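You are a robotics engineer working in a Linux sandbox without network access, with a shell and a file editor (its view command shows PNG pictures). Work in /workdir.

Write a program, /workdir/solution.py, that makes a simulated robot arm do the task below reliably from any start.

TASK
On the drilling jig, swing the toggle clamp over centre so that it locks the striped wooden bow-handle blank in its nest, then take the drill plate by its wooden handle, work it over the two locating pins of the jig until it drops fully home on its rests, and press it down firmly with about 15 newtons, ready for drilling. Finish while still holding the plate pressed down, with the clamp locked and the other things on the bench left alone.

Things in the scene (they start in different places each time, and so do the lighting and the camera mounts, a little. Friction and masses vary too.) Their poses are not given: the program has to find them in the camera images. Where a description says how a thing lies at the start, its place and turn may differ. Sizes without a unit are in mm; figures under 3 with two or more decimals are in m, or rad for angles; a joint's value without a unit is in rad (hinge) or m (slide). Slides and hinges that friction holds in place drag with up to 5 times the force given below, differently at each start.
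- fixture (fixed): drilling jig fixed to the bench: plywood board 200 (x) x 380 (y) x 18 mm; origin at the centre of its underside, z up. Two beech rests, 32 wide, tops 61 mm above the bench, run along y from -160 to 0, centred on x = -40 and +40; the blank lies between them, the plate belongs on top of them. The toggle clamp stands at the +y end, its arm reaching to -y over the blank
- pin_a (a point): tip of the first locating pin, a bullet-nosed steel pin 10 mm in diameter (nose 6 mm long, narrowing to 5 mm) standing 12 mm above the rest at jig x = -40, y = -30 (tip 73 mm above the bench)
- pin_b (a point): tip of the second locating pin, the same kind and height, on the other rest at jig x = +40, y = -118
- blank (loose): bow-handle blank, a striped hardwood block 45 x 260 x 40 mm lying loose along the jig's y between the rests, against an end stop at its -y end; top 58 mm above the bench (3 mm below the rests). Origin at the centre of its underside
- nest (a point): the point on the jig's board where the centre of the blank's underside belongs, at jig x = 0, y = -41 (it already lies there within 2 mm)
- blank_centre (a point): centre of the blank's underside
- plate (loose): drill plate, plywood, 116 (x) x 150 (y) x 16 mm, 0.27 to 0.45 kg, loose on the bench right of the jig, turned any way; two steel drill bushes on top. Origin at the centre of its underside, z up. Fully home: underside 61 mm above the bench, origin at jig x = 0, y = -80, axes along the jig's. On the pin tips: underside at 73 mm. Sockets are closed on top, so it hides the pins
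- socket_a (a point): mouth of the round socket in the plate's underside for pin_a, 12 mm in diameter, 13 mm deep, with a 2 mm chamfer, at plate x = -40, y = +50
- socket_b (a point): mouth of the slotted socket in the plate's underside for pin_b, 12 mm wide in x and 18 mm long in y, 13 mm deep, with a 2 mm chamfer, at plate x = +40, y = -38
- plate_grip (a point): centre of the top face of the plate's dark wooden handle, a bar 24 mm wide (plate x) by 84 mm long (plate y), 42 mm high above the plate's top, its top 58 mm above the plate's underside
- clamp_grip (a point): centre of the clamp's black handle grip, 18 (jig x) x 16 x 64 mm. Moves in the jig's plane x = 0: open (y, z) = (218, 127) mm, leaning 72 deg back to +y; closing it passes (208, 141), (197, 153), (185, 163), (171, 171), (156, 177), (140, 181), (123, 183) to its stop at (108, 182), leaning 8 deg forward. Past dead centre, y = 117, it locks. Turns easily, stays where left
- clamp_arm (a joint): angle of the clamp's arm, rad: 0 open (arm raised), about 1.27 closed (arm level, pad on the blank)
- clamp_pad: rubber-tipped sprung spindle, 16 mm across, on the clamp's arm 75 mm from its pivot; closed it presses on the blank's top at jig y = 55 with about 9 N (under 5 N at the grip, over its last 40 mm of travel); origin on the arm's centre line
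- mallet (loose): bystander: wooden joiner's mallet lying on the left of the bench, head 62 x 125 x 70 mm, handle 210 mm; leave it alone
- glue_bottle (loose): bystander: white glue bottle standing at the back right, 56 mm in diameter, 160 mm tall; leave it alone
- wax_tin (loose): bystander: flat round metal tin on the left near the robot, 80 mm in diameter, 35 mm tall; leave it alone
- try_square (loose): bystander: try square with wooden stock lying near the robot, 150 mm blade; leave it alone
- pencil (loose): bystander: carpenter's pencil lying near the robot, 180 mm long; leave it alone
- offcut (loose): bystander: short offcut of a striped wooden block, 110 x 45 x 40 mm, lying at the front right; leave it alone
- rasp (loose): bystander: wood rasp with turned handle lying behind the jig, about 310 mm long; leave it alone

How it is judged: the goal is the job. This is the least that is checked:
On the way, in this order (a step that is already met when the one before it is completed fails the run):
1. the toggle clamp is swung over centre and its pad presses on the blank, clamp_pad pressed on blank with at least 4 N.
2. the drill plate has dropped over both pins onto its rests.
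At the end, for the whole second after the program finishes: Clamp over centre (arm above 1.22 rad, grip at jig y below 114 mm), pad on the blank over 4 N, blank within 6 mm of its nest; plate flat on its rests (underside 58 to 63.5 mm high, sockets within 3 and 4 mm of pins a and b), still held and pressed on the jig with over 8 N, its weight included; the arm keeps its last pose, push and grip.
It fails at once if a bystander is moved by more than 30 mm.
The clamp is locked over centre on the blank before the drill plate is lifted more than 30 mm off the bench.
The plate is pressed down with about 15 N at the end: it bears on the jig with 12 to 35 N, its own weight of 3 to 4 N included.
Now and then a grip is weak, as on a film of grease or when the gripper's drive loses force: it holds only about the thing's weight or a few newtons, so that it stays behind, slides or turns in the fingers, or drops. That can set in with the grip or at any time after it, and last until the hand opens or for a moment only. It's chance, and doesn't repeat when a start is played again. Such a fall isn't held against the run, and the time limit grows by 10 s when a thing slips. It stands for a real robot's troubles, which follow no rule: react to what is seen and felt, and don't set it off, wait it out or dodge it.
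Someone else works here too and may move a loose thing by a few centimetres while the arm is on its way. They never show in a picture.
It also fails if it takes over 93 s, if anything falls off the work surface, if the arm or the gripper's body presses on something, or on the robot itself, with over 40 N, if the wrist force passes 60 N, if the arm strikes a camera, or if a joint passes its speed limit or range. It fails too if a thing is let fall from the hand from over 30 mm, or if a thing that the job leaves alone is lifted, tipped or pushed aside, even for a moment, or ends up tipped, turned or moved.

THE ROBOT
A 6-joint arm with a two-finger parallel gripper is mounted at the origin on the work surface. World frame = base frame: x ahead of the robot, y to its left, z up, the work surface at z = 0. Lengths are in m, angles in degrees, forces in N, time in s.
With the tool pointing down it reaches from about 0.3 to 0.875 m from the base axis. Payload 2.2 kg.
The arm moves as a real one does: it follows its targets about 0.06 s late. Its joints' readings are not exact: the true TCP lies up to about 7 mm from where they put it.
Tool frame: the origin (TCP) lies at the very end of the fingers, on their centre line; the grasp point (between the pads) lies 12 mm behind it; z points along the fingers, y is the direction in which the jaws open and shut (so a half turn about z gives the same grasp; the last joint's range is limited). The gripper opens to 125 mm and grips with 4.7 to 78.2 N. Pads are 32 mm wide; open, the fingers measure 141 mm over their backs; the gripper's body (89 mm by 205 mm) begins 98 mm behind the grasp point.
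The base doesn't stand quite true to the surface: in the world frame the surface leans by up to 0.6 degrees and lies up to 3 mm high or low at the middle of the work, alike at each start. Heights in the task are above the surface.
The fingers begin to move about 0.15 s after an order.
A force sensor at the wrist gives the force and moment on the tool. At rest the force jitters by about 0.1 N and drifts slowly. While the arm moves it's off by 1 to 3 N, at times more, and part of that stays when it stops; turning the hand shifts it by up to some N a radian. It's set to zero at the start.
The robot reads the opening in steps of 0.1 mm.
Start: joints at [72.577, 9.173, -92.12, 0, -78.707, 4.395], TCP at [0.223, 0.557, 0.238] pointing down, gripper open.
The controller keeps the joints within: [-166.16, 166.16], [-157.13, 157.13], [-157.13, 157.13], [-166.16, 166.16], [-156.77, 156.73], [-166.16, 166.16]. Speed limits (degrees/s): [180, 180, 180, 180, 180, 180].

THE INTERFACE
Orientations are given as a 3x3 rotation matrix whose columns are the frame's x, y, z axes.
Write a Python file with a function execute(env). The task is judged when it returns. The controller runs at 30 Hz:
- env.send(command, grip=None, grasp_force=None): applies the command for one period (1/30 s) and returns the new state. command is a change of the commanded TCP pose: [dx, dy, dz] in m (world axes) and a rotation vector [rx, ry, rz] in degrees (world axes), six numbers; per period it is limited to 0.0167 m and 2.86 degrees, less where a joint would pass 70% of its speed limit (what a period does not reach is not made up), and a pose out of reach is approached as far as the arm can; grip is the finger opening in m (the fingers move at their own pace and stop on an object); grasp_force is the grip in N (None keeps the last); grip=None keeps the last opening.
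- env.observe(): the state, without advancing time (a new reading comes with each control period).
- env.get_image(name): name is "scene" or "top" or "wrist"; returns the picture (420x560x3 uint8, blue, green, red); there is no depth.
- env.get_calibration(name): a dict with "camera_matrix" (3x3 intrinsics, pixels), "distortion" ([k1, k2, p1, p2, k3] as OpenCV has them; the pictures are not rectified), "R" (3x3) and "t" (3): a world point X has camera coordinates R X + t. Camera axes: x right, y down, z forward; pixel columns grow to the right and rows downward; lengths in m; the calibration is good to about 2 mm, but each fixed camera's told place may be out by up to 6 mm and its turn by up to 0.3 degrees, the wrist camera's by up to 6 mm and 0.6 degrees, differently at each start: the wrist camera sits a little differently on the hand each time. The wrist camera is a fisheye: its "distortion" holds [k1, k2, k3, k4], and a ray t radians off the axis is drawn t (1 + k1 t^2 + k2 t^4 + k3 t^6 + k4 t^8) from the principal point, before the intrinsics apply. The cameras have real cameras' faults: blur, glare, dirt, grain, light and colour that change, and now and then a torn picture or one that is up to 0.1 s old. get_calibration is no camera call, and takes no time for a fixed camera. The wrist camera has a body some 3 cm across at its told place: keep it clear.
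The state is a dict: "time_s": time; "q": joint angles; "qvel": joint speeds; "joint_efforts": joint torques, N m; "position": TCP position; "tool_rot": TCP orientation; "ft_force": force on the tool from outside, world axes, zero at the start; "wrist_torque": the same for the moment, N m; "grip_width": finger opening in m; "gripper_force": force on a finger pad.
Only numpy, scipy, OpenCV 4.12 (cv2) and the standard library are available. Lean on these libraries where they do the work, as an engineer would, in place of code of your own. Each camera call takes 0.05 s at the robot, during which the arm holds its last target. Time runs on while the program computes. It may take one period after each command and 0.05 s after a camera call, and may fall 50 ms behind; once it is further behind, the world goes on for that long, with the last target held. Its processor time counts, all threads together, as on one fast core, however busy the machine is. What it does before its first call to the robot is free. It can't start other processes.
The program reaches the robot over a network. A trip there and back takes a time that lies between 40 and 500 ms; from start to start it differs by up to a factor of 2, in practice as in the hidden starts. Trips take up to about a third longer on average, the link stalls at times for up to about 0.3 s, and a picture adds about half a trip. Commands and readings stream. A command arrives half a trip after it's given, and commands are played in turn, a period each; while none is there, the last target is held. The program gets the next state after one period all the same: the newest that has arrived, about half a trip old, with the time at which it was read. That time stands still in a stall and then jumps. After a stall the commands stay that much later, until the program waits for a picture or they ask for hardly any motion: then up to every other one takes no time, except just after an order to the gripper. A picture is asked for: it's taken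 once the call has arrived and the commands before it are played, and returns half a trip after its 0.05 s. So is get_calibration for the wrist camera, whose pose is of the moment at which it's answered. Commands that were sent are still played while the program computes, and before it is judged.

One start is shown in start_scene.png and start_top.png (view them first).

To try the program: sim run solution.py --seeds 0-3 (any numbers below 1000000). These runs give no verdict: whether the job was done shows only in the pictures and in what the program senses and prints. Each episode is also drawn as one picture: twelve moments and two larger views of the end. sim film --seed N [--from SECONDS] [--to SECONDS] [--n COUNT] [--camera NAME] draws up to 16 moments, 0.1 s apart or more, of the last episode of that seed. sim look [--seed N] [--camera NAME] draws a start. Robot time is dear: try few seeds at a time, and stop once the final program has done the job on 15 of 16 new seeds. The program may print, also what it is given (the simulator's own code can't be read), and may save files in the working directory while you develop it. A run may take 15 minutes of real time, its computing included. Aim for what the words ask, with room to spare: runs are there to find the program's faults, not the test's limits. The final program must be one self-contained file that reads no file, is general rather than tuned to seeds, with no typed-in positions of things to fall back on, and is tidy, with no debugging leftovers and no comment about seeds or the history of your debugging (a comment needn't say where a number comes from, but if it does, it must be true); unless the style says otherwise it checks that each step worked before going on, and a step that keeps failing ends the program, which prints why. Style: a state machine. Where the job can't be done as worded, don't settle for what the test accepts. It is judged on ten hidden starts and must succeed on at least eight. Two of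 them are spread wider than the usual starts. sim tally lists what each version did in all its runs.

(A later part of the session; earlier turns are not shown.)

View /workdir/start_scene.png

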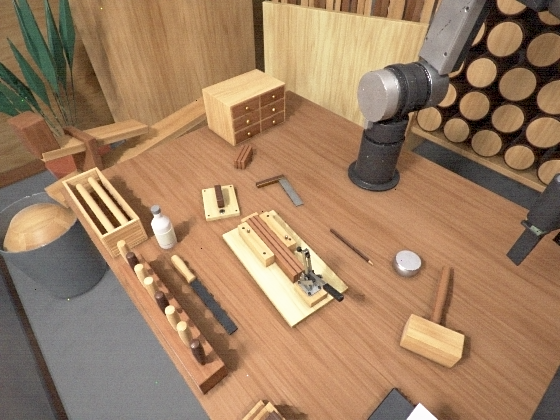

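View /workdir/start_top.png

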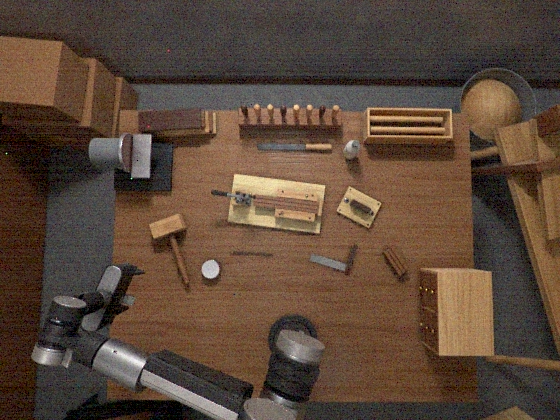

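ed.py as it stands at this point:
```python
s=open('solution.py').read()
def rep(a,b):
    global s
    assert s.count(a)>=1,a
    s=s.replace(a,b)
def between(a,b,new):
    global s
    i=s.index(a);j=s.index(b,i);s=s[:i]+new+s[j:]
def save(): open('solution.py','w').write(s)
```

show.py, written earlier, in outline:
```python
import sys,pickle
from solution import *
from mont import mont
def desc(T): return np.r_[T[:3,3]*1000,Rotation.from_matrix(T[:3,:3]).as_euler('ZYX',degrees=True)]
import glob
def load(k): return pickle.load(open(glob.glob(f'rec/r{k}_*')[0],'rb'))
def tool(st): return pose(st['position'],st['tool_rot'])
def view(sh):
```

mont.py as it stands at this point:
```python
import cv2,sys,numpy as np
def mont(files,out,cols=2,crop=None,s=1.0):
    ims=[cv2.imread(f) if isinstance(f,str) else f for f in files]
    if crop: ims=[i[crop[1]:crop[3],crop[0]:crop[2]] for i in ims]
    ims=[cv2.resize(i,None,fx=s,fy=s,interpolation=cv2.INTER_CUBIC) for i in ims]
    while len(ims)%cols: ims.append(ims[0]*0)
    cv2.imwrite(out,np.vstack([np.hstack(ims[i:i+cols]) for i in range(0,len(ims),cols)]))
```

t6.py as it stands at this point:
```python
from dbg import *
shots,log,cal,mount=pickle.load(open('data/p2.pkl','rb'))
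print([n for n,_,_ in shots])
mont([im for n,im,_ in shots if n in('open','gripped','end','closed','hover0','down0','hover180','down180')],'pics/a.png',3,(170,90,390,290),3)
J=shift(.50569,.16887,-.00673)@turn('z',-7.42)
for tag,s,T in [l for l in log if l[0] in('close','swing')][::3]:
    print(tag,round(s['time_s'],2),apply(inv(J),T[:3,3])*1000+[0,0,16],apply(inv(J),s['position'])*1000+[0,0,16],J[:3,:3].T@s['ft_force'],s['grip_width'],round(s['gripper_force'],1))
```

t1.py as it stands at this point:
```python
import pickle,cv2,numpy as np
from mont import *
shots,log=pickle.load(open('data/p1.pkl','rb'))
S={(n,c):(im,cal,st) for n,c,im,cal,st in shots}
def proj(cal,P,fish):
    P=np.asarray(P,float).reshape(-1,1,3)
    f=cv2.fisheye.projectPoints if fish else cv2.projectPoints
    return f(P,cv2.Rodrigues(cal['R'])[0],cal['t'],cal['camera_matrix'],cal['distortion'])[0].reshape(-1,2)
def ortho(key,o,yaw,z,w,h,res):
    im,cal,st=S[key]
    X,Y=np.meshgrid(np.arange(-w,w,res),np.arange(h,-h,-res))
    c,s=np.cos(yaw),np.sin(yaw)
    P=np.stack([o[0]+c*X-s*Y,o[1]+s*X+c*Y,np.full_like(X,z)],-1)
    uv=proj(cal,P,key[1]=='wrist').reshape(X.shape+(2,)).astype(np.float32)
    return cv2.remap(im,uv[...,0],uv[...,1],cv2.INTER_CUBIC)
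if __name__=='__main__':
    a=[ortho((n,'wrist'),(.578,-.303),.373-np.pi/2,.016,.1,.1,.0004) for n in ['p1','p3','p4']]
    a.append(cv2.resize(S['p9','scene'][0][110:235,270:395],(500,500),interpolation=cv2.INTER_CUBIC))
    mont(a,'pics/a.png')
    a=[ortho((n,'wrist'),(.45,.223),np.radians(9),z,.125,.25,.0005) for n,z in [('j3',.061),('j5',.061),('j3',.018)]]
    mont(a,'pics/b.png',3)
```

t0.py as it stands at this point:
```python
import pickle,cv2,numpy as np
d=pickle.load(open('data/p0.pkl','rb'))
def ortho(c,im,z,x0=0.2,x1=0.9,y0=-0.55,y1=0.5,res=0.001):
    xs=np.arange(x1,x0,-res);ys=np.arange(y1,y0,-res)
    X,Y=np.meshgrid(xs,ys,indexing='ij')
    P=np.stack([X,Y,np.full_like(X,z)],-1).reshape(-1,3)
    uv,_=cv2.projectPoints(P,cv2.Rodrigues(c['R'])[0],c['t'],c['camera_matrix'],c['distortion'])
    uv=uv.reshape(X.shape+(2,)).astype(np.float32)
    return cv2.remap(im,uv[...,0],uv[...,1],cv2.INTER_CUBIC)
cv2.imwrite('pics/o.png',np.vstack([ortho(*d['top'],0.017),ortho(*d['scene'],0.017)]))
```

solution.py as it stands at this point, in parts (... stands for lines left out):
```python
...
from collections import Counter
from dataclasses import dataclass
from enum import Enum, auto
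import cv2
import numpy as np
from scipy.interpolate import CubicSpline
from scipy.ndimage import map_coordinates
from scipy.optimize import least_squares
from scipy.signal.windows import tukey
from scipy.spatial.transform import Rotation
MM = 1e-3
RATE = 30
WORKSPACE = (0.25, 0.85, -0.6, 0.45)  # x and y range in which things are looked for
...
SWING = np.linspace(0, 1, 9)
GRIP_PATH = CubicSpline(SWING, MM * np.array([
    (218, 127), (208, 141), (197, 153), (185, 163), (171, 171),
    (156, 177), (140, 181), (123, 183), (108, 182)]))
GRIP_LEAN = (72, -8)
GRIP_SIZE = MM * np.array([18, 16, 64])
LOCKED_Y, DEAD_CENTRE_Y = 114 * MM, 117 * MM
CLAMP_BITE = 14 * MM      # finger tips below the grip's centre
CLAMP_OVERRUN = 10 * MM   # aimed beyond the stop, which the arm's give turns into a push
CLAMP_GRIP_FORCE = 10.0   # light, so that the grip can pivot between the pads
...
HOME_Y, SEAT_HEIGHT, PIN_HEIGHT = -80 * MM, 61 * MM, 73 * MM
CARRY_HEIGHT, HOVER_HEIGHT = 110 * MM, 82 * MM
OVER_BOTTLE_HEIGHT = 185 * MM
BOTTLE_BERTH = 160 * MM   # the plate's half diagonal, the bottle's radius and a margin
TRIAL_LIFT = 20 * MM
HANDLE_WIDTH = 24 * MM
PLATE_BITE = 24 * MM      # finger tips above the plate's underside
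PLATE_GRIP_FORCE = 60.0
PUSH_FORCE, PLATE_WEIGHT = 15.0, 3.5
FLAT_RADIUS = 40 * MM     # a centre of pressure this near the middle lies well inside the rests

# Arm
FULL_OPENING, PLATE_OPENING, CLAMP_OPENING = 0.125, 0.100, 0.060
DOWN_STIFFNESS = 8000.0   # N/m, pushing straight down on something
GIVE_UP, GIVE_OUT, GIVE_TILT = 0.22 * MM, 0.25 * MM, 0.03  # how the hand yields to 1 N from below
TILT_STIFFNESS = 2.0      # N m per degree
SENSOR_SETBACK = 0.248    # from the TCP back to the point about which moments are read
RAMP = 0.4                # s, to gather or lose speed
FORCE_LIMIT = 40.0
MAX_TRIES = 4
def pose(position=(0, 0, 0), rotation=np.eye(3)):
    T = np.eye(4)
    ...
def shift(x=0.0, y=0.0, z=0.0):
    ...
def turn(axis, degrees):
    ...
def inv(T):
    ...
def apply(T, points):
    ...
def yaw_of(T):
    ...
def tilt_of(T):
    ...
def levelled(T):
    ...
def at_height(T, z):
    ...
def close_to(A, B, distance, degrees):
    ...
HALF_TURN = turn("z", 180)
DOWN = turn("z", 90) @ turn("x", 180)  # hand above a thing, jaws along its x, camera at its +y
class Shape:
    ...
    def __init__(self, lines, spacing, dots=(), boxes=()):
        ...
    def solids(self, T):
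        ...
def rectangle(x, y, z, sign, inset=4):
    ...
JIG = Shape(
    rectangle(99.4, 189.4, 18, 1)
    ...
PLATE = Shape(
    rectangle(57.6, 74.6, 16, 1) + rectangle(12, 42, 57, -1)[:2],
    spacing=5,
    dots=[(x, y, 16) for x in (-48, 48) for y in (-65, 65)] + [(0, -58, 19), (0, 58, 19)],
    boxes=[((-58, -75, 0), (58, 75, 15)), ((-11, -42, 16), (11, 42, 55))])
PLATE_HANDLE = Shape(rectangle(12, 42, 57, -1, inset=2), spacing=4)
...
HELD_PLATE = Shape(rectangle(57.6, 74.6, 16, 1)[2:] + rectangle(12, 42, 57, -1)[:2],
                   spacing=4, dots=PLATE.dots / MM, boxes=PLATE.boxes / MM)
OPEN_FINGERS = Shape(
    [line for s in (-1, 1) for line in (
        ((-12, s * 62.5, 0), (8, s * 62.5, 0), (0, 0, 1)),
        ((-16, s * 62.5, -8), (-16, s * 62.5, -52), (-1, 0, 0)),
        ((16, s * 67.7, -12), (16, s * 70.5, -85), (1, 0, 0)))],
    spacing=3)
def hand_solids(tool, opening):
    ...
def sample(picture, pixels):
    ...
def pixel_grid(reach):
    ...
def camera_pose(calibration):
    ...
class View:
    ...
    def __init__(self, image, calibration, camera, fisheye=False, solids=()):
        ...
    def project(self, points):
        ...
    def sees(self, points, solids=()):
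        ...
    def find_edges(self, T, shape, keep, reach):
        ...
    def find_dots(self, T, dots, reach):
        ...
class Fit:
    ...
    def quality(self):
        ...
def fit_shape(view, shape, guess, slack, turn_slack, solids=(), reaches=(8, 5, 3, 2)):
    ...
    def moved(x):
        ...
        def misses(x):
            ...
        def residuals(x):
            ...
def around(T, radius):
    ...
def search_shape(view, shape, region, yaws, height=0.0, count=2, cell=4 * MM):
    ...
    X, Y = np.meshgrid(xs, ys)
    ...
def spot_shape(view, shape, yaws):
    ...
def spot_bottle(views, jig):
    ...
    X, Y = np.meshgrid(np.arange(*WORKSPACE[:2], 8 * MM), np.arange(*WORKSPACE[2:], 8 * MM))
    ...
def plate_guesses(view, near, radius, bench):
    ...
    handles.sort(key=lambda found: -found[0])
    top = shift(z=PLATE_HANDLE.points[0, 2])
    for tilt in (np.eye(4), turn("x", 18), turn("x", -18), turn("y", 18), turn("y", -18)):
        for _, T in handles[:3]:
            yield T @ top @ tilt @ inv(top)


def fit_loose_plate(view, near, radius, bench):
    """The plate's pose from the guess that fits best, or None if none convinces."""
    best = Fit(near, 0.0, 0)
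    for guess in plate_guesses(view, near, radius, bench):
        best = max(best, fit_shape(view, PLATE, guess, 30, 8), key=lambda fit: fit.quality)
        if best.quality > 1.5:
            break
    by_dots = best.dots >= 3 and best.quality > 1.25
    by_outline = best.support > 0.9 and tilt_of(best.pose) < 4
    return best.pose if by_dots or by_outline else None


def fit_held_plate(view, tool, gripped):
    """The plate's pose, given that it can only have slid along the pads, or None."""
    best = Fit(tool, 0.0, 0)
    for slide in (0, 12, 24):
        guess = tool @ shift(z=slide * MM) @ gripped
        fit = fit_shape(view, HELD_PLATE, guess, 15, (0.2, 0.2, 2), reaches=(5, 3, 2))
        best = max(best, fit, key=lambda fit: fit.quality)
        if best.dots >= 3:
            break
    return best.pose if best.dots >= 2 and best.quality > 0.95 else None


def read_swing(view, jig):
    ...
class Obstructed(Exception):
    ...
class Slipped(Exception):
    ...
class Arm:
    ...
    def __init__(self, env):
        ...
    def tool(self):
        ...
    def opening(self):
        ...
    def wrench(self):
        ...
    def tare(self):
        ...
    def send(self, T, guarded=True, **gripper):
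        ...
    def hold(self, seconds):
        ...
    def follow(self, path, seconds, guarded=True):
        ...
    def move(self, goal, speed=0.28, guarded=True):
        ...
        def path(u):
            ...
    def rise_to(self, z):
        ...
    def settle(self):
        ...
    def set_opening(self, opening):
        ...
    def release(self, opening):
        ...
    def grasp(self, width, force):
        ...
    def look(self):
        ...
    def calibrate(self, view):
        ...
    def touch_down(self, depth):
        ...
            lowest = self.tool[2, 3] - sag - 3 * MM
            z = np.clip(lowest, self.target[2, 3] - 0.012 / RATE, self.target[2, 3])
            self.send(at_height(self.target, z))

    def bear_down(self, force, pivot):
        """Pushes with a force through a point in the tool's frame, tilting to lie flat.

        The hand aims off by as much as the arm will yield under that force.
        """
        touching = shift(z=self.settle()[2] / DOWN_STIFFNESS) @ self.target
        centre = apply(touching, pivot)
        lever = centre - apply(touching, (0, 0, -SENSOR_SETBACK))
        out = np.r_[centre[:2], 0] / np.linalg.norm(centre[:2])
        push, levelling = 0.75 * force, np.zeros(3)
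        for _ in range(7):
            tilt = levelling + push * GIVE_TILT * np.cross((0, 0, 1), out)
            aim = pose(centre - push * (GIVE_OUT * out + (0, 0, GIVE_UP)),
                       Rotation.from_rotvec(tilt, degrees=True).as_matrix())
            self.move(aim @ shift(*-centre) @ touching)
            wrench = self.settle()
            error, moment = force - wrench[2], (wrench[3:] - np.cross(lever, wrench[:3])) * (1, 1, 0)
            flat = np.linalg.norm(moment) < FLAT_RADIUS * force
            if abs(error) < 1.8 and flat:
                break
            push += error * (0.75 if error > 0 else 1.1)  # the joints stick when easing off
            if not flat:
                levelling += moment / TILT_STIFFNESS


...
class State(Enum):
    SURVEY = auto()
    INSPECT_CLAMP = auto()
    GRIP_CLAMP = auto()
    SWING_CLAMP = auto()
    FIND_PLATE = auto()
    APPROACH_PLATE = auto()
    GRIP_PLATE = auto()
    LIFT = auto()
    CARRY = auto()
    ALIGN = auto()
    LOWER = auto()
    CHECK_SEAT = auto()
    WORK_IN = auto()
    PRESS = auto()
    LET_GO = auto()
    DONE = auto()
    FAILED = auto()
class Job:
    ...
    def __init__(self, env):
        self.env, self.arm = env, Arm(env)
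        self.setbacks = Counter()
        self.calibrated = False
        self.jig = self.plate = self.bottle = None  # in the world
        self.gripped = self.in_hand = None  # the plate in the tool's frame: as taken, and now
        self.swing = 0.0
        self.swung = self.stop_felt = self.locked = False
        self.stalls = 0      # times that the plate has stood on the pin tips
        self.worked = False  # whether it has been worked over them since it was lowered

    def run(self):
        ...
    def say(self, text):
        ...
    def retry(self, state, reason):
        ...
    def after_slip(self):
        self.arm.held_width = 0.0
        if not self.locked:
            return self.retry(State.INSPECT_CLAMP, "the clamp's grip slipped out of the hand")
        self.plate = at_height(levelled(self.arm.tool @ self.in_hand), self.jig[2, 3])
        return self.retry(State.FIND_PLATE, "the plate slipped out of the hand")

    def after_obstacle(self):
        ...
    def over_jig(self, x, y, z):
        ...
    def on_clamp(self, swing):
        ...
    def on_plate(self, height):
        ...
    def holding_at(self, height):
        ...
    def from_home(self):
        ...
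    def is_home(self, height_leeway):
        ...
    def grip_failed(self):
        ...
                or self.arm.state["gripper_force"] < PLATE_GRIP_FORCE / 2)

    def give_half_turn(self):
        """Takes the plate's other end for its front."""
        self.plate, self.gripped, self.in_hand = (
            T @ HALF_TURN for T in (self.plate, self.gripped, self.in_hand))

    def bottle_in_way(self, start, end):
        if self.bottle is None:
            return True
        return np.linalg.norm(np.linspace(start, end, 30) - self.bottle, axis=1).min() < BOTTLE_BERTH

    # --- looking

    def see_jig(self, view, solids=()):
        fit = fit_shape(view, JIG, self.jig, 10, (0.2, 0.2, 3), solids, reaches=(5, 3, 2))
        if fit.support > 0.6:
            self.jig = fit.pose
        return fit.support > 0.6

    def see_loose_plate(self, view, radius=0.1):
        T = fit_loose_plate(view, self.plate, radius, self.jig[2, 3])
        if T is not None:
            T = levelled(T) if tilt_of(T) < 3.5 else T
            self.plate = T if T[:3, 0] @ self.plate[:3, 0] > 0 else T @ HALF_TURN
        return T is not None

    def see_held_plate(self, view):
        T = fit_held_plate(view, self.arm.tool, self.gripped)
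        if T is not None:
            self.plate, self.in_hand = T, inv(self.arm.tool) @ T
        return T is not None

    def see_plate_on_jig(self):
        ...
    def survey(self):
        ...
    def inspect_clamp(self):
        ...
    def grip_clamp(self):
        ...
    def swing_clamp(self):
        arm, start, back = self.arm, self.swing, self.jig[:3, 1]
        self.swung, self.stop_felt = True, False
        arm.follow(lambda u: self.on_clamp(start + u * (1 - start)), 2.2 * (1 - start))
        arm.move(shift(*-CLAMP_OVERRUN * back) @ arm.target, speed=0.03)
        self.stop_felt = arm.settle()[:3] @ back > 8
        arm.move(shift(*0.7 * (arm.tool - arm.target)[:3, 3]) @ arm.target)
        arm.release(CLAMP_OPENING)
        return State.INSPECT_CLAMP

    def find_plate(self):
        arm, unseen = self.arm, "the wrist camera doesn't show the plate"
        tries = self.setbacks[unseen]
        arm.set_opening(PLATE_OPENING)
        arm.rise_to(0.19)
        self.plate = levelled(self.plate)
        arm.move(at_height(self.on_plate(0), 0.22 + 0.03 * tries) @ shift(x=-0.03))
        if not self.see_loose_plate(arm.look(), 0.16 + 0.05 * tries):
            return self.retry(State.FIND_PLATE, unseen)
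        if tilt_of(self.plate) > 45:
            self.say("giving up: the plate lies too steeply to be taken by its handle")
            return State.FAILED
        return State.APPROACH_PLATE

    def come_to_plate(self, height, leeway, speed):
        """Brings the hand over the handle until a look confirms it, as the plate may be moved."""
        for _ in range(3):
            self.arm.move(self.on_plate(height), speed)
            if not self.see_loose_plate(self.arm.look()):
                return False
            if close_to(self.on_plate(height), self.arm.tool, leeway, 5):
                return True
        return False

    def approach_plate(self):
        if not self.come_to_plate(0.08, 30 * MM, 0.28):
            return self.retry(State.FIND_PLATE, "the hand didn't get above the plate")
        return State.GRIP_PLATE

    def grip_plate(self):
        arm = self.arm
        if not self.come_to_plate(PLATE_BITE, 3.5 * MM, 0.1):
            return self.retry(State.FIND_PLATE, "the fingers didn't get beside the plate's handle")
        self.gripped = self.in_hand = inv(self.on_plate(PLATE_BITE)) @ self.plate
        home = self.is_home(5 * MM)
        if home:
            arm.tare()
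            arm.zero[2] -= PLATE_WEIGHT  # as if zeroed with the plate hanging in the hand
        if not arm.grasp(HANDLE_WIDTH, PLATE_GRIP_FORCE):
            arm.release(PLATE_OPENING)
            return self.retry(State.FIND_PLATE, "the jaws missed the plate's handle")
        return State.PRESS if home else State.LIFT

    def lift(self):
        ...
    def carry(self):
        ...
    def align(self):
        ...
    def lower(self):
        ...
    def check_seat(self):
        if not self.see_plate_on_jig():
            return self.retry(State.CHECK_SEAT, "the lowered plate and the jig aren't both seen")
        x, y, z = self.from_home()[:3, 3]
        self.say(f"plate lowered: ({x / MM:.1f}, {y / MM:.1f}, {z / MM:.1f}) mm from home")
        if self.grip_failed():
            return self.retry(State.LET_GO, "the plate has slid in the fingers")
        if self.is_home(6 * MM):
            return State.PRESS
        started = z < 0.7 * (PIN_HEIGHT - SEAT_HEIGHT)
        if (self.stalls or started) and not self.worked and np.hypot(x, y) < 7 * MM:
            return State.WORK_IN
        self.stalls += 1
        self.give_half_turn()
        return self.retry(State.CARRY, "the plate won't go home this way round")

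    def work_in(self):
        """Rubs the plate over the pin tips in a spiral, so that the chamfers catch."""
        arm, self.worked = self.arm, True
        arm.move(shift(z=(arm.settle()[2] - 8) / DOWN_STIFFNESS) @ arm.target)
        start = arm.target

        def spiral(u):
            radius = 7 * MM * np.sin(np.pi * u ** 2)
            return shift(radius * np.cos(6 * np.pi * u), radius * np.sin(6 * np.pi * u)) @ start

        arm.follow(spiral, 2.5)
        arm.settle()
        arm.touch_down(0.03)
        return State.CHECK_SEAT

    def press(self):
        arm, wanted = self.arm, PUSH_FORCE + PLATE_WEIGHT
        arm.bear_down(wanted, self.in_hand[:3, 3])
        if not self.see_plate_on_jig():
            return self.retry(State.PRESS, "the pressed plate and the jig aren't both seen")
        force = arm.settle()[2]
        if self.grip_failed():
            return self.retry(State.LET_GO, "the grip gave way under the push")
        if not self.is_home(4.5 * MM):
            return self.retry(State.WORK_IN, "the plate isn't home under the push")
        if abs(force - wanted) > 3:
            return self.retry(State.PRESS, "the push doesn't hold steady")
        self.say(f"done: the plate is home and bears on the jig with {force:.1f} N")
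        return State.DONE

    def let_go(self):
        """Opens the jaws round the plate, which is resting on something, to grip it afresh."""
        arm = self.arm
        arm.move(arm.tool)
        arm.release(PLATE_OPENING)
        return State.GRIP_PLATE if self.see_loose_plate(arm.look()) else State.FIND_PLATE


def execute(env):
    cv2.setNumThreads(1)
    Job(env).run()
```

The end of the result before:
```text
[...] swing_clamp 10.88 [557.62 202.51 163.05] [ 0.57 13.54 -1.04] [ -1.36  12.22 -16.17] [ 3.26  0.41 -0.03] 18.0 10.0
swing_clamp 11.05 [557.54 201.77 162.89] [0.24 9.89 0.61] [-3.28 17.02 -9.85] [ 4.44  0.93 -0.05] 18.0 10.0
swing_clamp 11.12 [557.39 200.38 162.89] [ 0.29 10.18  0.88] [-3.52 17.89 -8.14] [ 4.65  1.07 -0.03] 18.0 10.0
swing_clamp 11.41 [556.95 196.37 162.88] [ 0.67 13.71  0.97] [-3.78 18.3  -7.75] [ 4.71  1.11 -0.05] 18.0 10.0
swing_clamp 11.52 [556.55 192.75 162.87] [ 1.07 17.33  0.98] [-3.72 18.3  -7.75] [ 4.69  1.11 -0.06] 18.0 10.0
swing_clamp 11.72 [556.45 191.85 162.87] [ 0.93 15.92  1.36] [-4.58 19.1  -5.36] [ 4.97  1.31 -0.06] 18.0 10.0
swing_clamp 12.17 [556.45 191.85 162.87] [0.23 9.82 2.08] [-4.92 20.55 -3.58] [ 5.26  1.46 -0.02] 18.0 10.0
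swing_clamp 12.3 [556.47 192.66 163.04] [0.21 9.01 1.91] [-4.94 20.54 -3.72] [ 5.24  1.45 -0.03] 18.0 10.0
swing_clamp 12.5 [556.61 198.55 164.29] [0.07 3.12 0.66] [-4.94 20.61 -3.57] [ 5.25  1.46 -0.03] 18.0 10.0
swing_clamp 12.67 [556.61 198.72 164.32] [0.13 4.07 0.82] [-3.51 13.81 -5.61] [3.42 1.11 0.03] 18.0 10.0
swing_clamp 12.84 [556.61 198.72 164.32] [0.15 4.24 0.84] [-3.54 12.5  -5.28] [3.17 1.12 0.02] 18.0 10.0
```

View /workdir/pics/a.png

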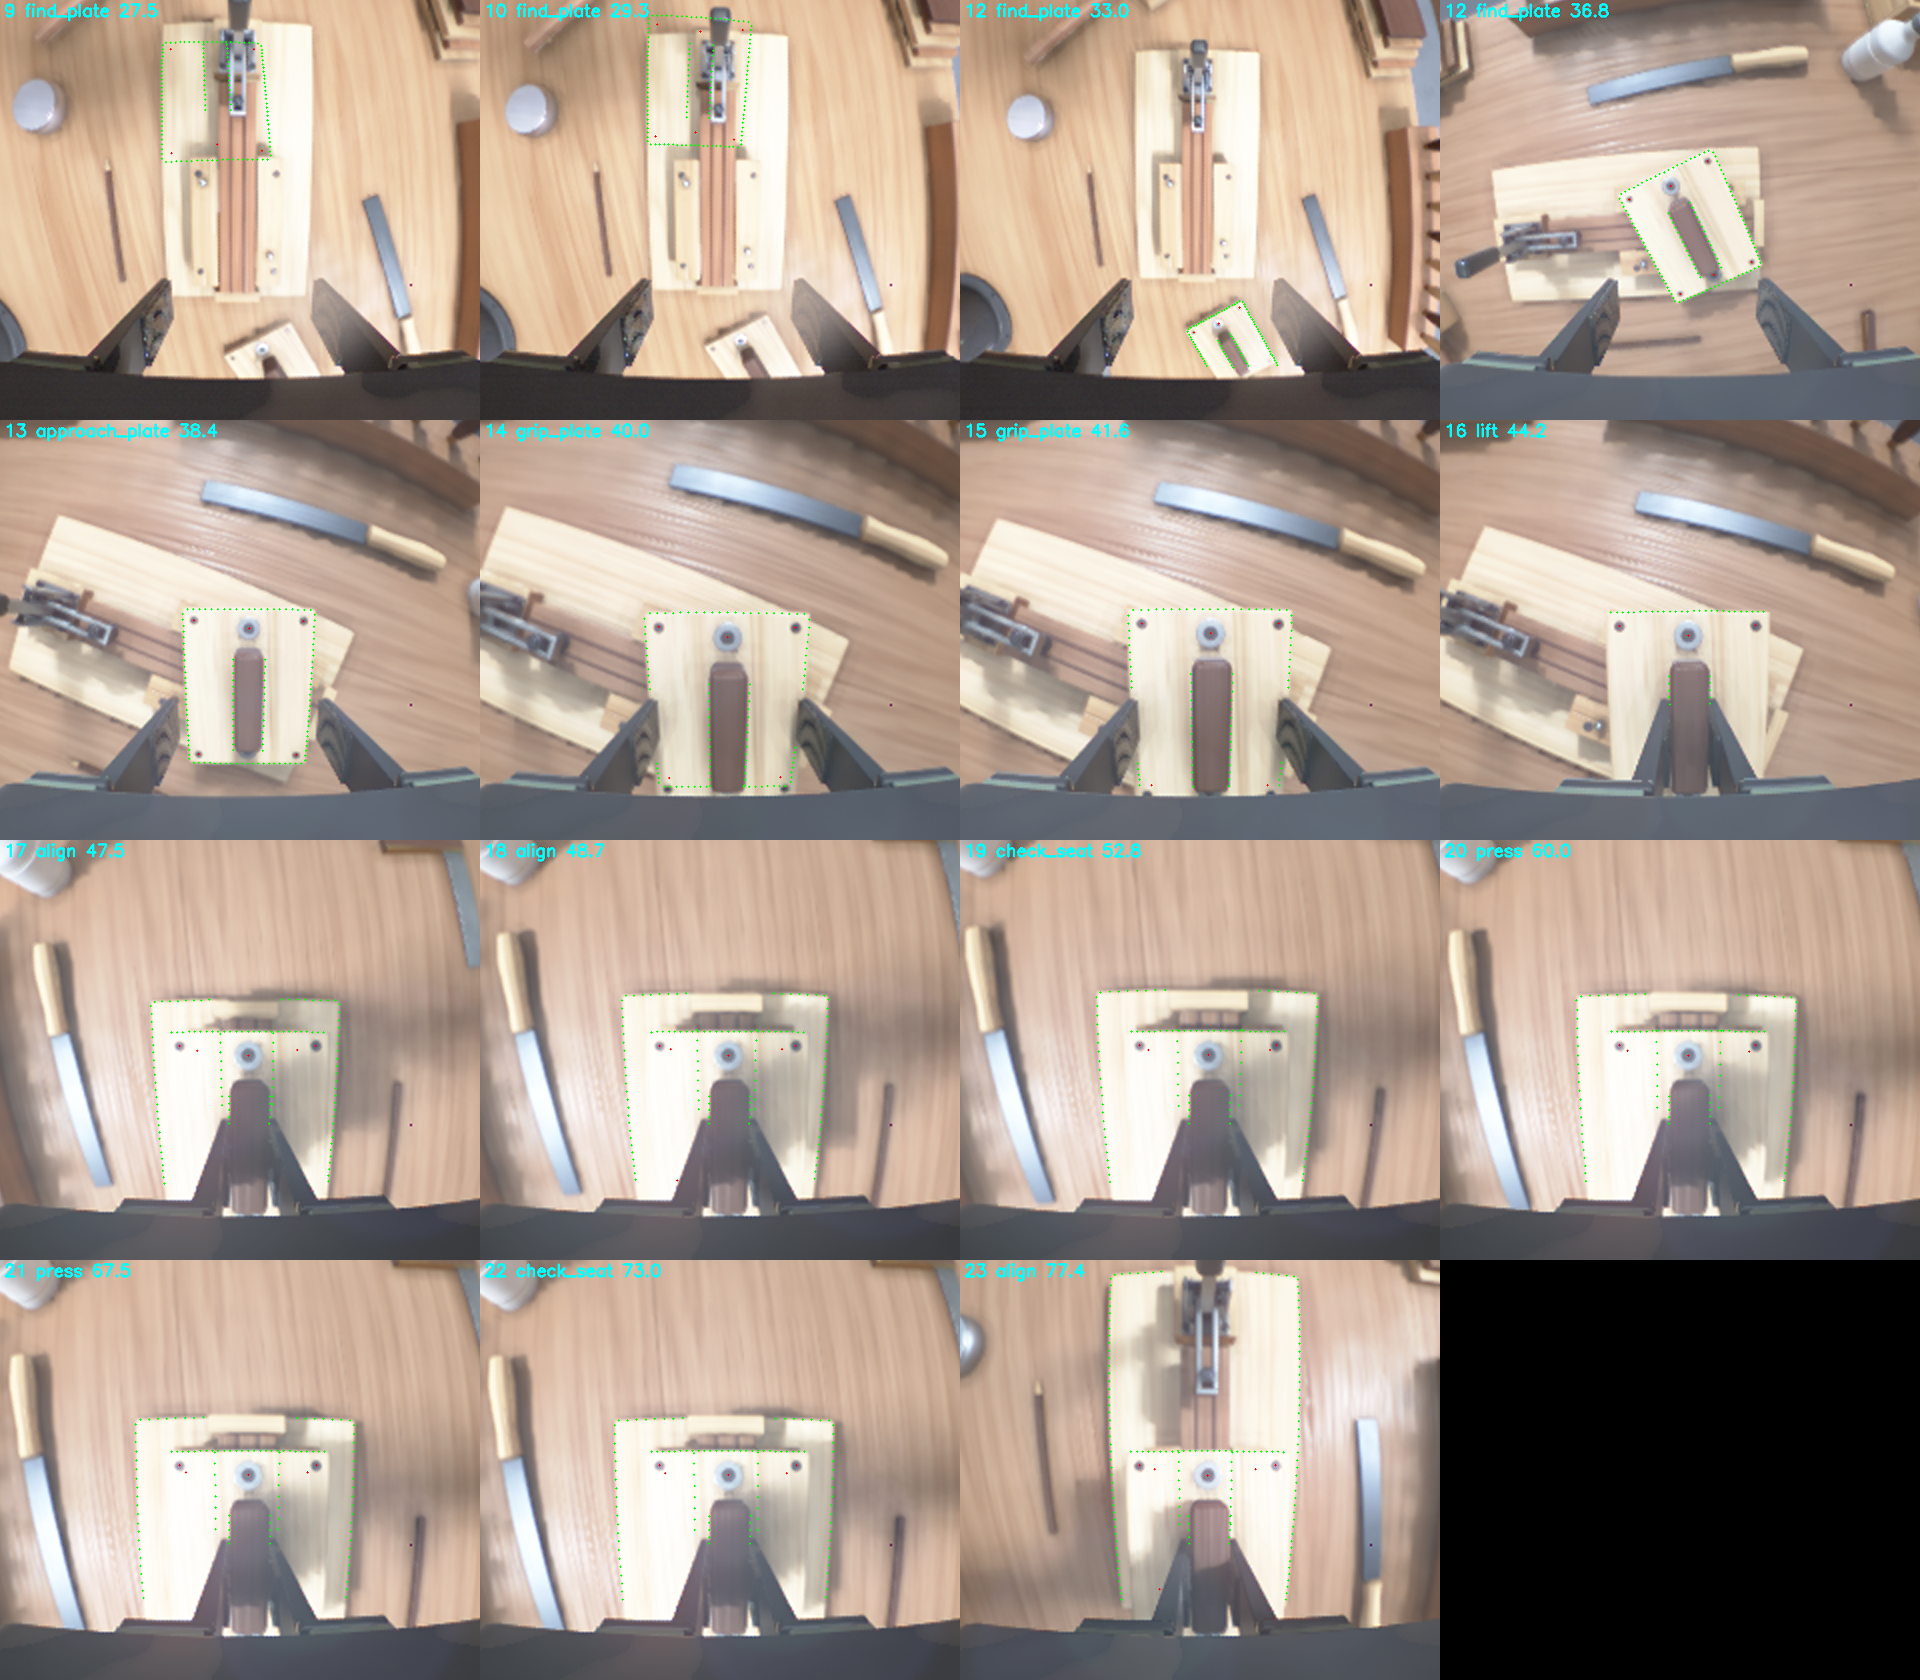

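```bash
cd /workdir; python3 - <<'E'
from ed import *
between("def fit_loose_plate","def fit_held_plate",'''def fit_loose_plate(view, near, radius, bench):
    """The plate's pose from the guess that fits best, or None if none convinces."""
    best = Fit(near, 0.0, 0)
    for guess in plate_guesses(view, near, radius, bench):
        best = max(best, fit_shape(view, PLATE, guess, 30, 8), key=lambda fit: fit.quality)
        if best.quality > 1.6:
            break
    by_dots = best.dots >= 4 and best.support > 0.35
    by_outline = best.support > 0.85 and tilt_of(best.pose) < 4
    return best.pose if by_dots or by_outline else None


def fit_near_plate(view, near):
    """The plate's pose from between the fingers, where too little shows to tell its tilt."""
    fit = fit_shape(view, PLATE, near, 20, (0.1, 0.1, 8))
    return fit.pose if fit.dots >= 2 and fit.quality > 1.15 else None


''')
between("    def see_loose_plate","    def see_held_plate",'''    def note_loose_plate(self, T):
        """Takes a measured pose, if there is one, keeping the same end for the front."""
        if T is not None:
            T = levelled(T) if tilt_of(T) < 3 else T
            self.plate = T if T[:3, 0] @ self.plate[:3, 0] > 0 else T @ HALF_TURN
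        return T is not None

    def see_loose_plate(self, radius):
        return self.note_loose_plate(fit_loose_plate(self.arm.look(), self.plate, radius, self.jig[2, 3]))

''')
between("    def find_plate","        self.gripped = self.in_hand = inv(",'''    def find_plate(self):
        arm, unseen = self.arm, "the wrist camera doesn't show the plate"
        tries = self.setbacks[unseen]
        arm.set_opening(PLATE_OPENING)
        arm.rise_to(0.19)
        self.plate = levelled(self.plate)
        arm.move(at_height(self.on_plate(0), 0.22 + 0.02 * tries) @ shift(x=-0.03))
        if not self.see_loose_plate(0.16 + 0.03 * tries):
            self.trace_back(0.12)
            return self.retry(State.FIND_PLATE, unseen)
        return State.APPROACH_PLATE

    def approach_plate(self):
        """Comes just above the handle and looks again, as the plate may have been moved."""
        for _ in range(3):
            if tilt_of(self.plate) > 45:
                self.say("giving up: the plate lies too steeply to be taken by its handle")
                return State.FAILED
            self.arm.move(self.on_plate(ABOVE_HANDLE))
            if not self.see_loose_plate(0.1):
                break
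            if close_to(self.on_plate(ABOVE_HANDLE), self.arm.tool, 25 * MM, 12):
                return State.GRIP_PLATE
        return self.retry(State.FIND_PLATE, "the hand didn't get above the plate")

    def grip_plate(self):
        arm = self.arm
        for _ in range(3):
            arm.move(self.on_plate(PLATE_BITE), speed=0.1)
            seen = self.note_loose_plate(fit_near_plate(arm.look(), self.plate))
            if not seen:
                return self.retry(State.APPROACH_PLATE, "the plate isn't seen between the fingers")
            if close_to(self.on_plate(PLATE_BITE), arm.tool, 3.5 * MM, 4):
                break
        else:
            return self.retry(State.APPROACH_PLATE, "the fingers didn't get beside the plate's handle")
        self.taken_from = self.plate[:2, 3]
''')
rep("PLATE_GRIP_FORCE = 60.0","ABOVE_HANDLE = 80 * MM\nPLATE_GRIP_FORCE = 60.0")
rep("        self.swing = 0.0\n","        self.taken_from = None\n        self.swing = 0.0\n")
rep('''self.jig[2, 3])
        return self.retry(State.FIND_PLATE, "the plate slipped''','''self.jig[2, 3])
        self.trace_back(0.04)
        return self.retry(State.FIND_PLATE, "the plate slipped''')
rep("    def bottle_in_way",'''    def trace_back(self, distance):
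        """Moves the guess of where a fallen plate lies back along the way it was carried."""
        if self.taken_from is not None:
            back = self.taken_from - self.plate[:2, 3]
            self.plate = shift(*back * distance / max(np.linalg.norm(back), distance)) @ self.plate

    def bottle_in_way''')
between("        started = z <","        self.stalls += 1",'''        sunk = 1 - z / (PIN_HEIGHT - SEAT_HEIGHT)
        reversed_seat = sunk > 0.5 and y > 7 * MM  # it fits the wrong way round, 12 mm along
        if (self.stalls or sunk > 0.3) and not (self.worked or reversed_seat):
            return State.WORK_IN
''')
rep("arm.bear_down(wanted, self.in_hand[:3, 3])","off_centre = arm.bear_down(wanted, self.in_hand[:3, 3])")
rep('''        if not self.is_home(4.5 * MM):''','''        if off_centre > EDGE_RADIUS:
            return self.retry(State.LET_GO, "the plate stands on an edge")
        if not self.is_home(4.5 * MM):''')
rep('''        The hand aims off by as much as the arm will yield under that force.
''','''        The hand aims off by as much as the arm will yield under that force. Returns how far
        from the point the centre of pressure ends up.
''')
rep("for _ in range(7):","for _ in range(6):")
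rep('''            flat = np.linalg.norm(moment) < FLAT_RADIUS * force
''','''            off_centre = np.linalg.norm(moment) / max(wrench[2], force / 2)
            flat = off_centre < FLAT_RADIUS
''')
rep('''                levelling += moment / TILT_STIFFNESS
''','''                levelling += moment / TILT_STIFFNESS
        return off_centre
''')
rep("FLAT_RADIUS = 40 * MM     # a centre of pressure this near the middle lies well inside the rests\n","FLAT_RADIUS, EDGE_RADIUS = 40 * MM, 55 * MM  # centre of pressure: well inside the rests, at their edge\n")
between("        arm.move(arm.tool)\n        arm.release","\n\ndef execute",'''        arm.settle()
        arm.move(arm.tool)
        arm.release(PLATE_OPENING)
        return State.APPROACH_PLATE
''')
save()
E
cat > t12.py <<'E'
from show import *
import os
for k in range(16):
    R=load(k);o=[]
    for i,sh in enumerate(R['shots']):
        if sh[0] in('find_plate','approach_plate','grip_plate') and k>=4:
            v=view(sh)
            if sh[0]=='grip_plate': f=fit_shape(v,PLATE,sh[7],20,(.1,.1,8));o.append('near %.2f %d'%(f.support,f.dots))
            else:
                T=fit_loose_plate(v,sh[7],.16,sh[6][2,3]);o.append(sh[0][:4]+(' None' if T is None else ' %.1f'%tilt_of(T)))
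    print(k,o)
E
python3 t12.py; python3 -c "
from mont import *
mont(['data/j1_wrist.png','data/j3_wrist.png'],'pics/a.png',2,(300,50,480,230),4)
import pickle
cv2.imwrite('pics/b.png',cv2.resize(pickle.load(open('data/p0.pkl','rb'))['top'][1][100:220,70:190],None,fx=6,fy=6,interpolation=cv2.INTER_CUBIC))"
```

View /workdir/pics/a.png

View /workdir/pics/b.png

```text
0 []
1 []
2 []
3 []
4 ['find 0.8', 'appr 0.2', 'near 0.87 3']
5 ['find 0.9', 'appr 0.8', 'near 0.82 3']
6 ['find 0.4', 'appr 0.4', 'near 0.90 5']
7 ['find 2.6', 'appr 1.0', 'near 0.82 3']
8 ['find 1.0', 'appr 0.9', 'near 0.83 5', 'near 0.83 5', 'find 2.3', 'find 2.3', 'appr 1.5', 'near 0.81 5']
9 ['find 0.9', 'appr 1.3', 'near 0.75 3', 'find 1.7', 'appr 0.7', 'near 0.68 3']
10 ['find 0.7', 'appr 0.4', 'near 0.82 3', 'find 5.2', 'appr 6.0', 'near 0.65 5']
11 ['find 1.5', 'appr 0.9', 'near 0.82 3', 'find 0.1', 'appr 0.8', 'near 0.70 5']
12 ['find 1.1', 'appr 1.0', 'near 0.81 5', 'find None', 'find None', 'find None', 'find None']
13 ['find 1.2', 'appr 0.9', 'near 0.86 5', 'find None', 'appr None', 'appr 6.6', 'near 0.84 5']
14 ['find 2.5', 'appr 1.0', 'near 0.82 3', 'find 5.5', 'appr 6.4', 'near 0.70 3', 'near 0.77 3']
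15 ['find 0.9', 'appr 0.8', 'near 0.82 2']
```

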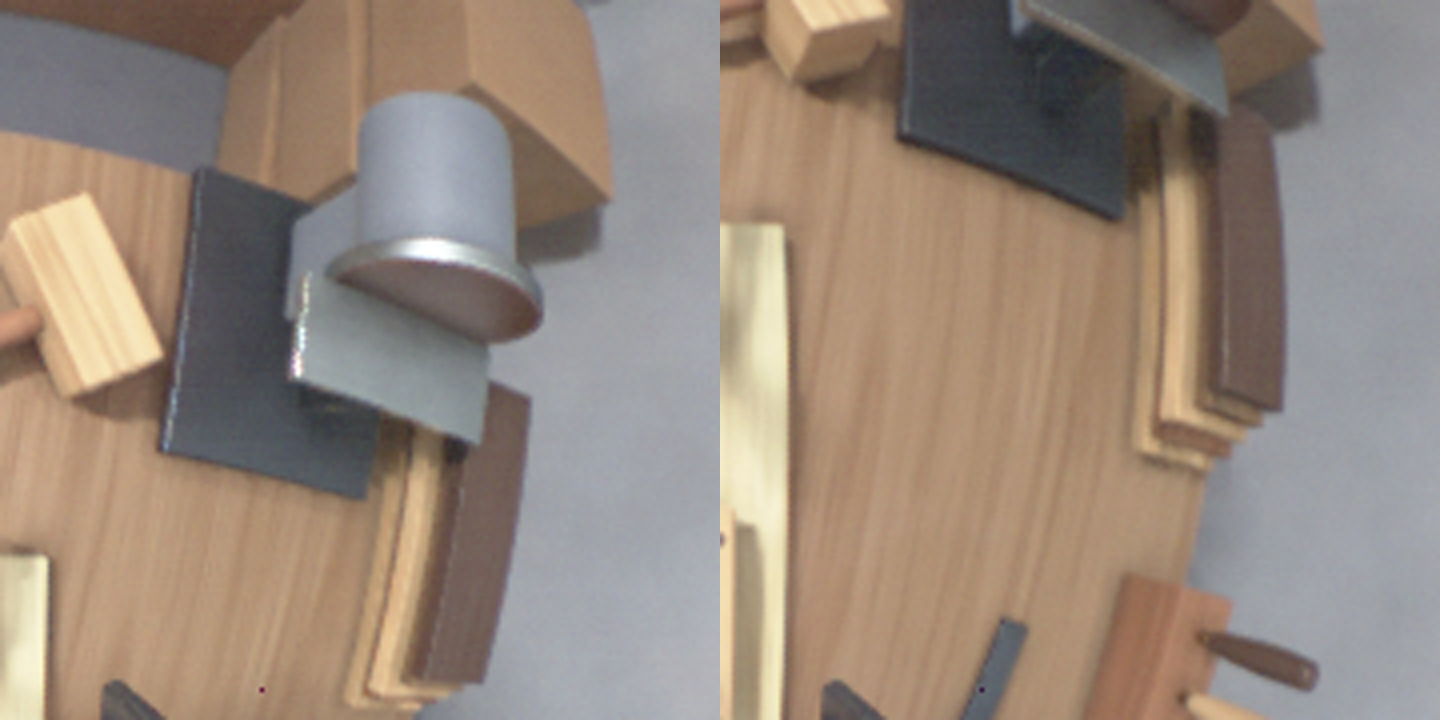

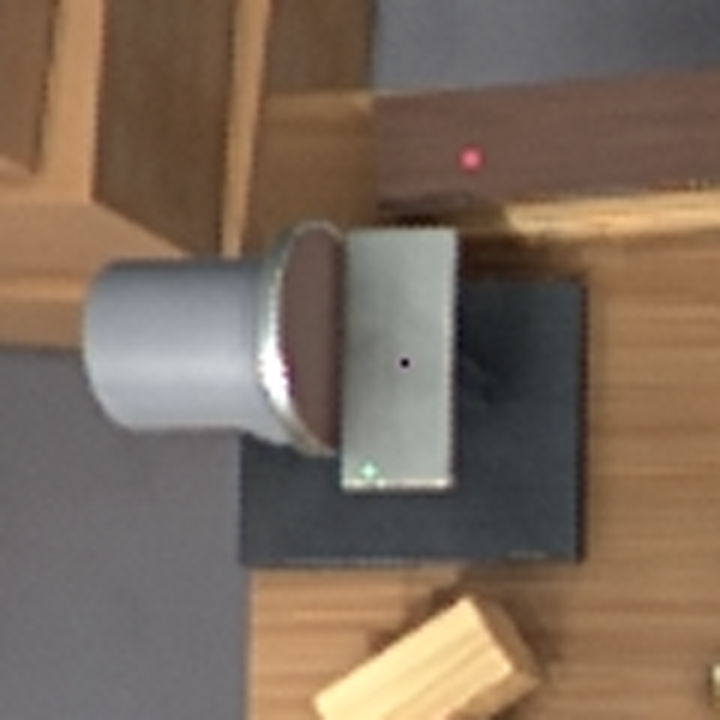

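```bash
cd /workdir; cat > t13.py <<'E'
from show import *
shots,log=pickle.load(open('data/p1.pkl','rb'))
n,c,im,cal,st=shots[0];w=View(im,cal,camera_pose(cal),True)
c,im=pickle.load(open('data/p0.pkl','rb'))['top'];t=View(im,c,camera_pose(c))
for name,a,b in [('table near corner',(293,378),(452,486)),('table far corner',(480,442),(457,231)),('disc top',(505,258),(262,335)),('base',(163,450),(582,563))]:
    a=np.array(a)/4+(300,50);b=np.array(b)/6+(70,100)
    r=least_squares(lambda X:np.r_[w.project([X])[0]-a,t.project([X])[0]-b],[.7,.55,.1]);print(name,r.x.round(3),r.fun)
E
python3 t13.py; python3 show.py 13 fits | awk '$3>27 && $3<35' | cut -c1-160;  python3 show.py 13 im 9 10 11 12
```

View /workdir/pics/a.png

```text
table near corner [0.63 0.56 0.12] [ 0.44 -0.83  1.36  0.23]
table far corner [0.8  0.57 0.12] [ 0.12 -0.2   0.29  0.03]
disc top [0.71 0.66 0.21] [ 0.09 -0.49  0.71 -0.21]
base [0.59 0.51 0.02] [ 0.61 -0.49  0.83  0.63]
9 find_plate 28.1 plate [ 513.05 -101.6     4.09   -1.69   -3.15   -1.04] rel [   1.32   30.21 -216.56    0.48   -2.96   -1.03] 0.4 4
9 find_plate 28.1 plate [ 377.16 -128.93    5.56   96.61    6.5    -0.95] rel [-133.43   -2.27 -214.67   98.81    6.46   -0.77] 0.48 0
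9 find_plate 28.1 plate [ 332.09 -133.52    5.3    97.      2.3    -5.57] rel [-178.29   -8.56 -214.78   99.19    2.27   -5.39] 0.92 2
9 find_plate 28.1 plate [ 332.29 -133.44    5.73   97.01    2.31   -5.67] rel [-178.1    -8.47 -214.35   99.19    2.28   -5.49] 0.92 2
9 find_plate 28.1 plate [384.51 -55.28  24.04  95.44  -0.71   1.15] rel [-128.83   71.61 -196.19   97.61   -0.74    1.33] 0.23 2
9 find_plate 28.1 plate [ 324.35 -135.23   11.66   97.92    5.3    11.04] rel [-185.95  -10.57 -208.39  100.12    5.27   11.22] 0.67 3
9 find_plate 28.1 plate [ 324.77 -135.09   12.31   97.81    5.32   10.39] rel [-185.53  -10.41 -207.74  100.      5.29   10.57] 0.65 3
9 find_plate 28.1 plate [351.52 -61.23 -12.07  96.19   1.01  17.22] rel [-161.69   64.42 -232.2    98.38    0.99   17.41] 0.25 0
9 find_plate 28.1 plate [ 355.52 -130.67    9.12   97.09    2.8    -9.86] rel [-154.98   -4.82 -211.03   99.27    2.77   -9.68] 0.49 1
9 find_plate 28.1 plate [ 356.33 -130.51    9.93   97.09    2.84  -10.64] rel [-154.17   -4.63 -210.22   99.28    2.81  -10.46] 0.49 1
9 find_plate 28.1 plate [411.72 -60.04   4.61  94.05   6.5  -31.01] rel [-101.52   67.89 -215.71   96.25    6.47  -30.83] 0.24 0
9 find_plate 28.1 plate [ 344.57 -133.04   13.26   98.62    7.91   10.78] rel [-165.82   -7.61 -206.86  100.82    7.87   10.96] 0.48 1
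9 find_plate 28.1 plate [ 347.47 -132.59   19.63   98.45    7.72    8.44] rel [-162.92   -7.05 -200.5   100.65    7.68    8.63] 0.48 1
9 find_plate 28.1 plate [389.18 -78.55  42.29  91.79  20.53   3.02] rel [-123.22   48.54 -177.96   94.04   20.52    3.21] 0.14 1
9 find_plate 28.1 plate [ 332.08 -133.41    5.22   97.03    2.     -5.58] rel [-178.31   -8.45 -214.85   99.21    1.96   -5.4 ] 0.92 2
9 find_plate 28.1 plate [ 332.3  -133.32    5.68   97.03    2.01   -5.7 ] rel [-178.1    -8.36 -214.4    99.21    1.98   -5.52] 0.92 2
9 find_plate 28.1 plate [386.82 -35.18  21.7   85.6  -23.72  12.17] rel [-127.29   91.79 -198.54   87.7   -23.72   12.37] 0.26 1
10 approach_plate 30.8 plate [ 328.68 -132.19    3.76  -83.46   -2.06    4.96] rel [ -3.81   4.8  -87.22  -0.79   3.61  15.82] 0.93 3
11 approach_plate 32.0 plate [ 330.37 -131.33    2.99  -82.96   -0.9     6.49] rel [ -1.07   2.05 -80.28   0.41   1.29   1.67] 0.99 5
12 grip_plate 33.7 plate [ 329.66 -131.35    2.53  -83.08    0.      6.83] rel [ -0.62  -1.78 -24.46  -0.24   1.03   0.31] 0.89 5
```

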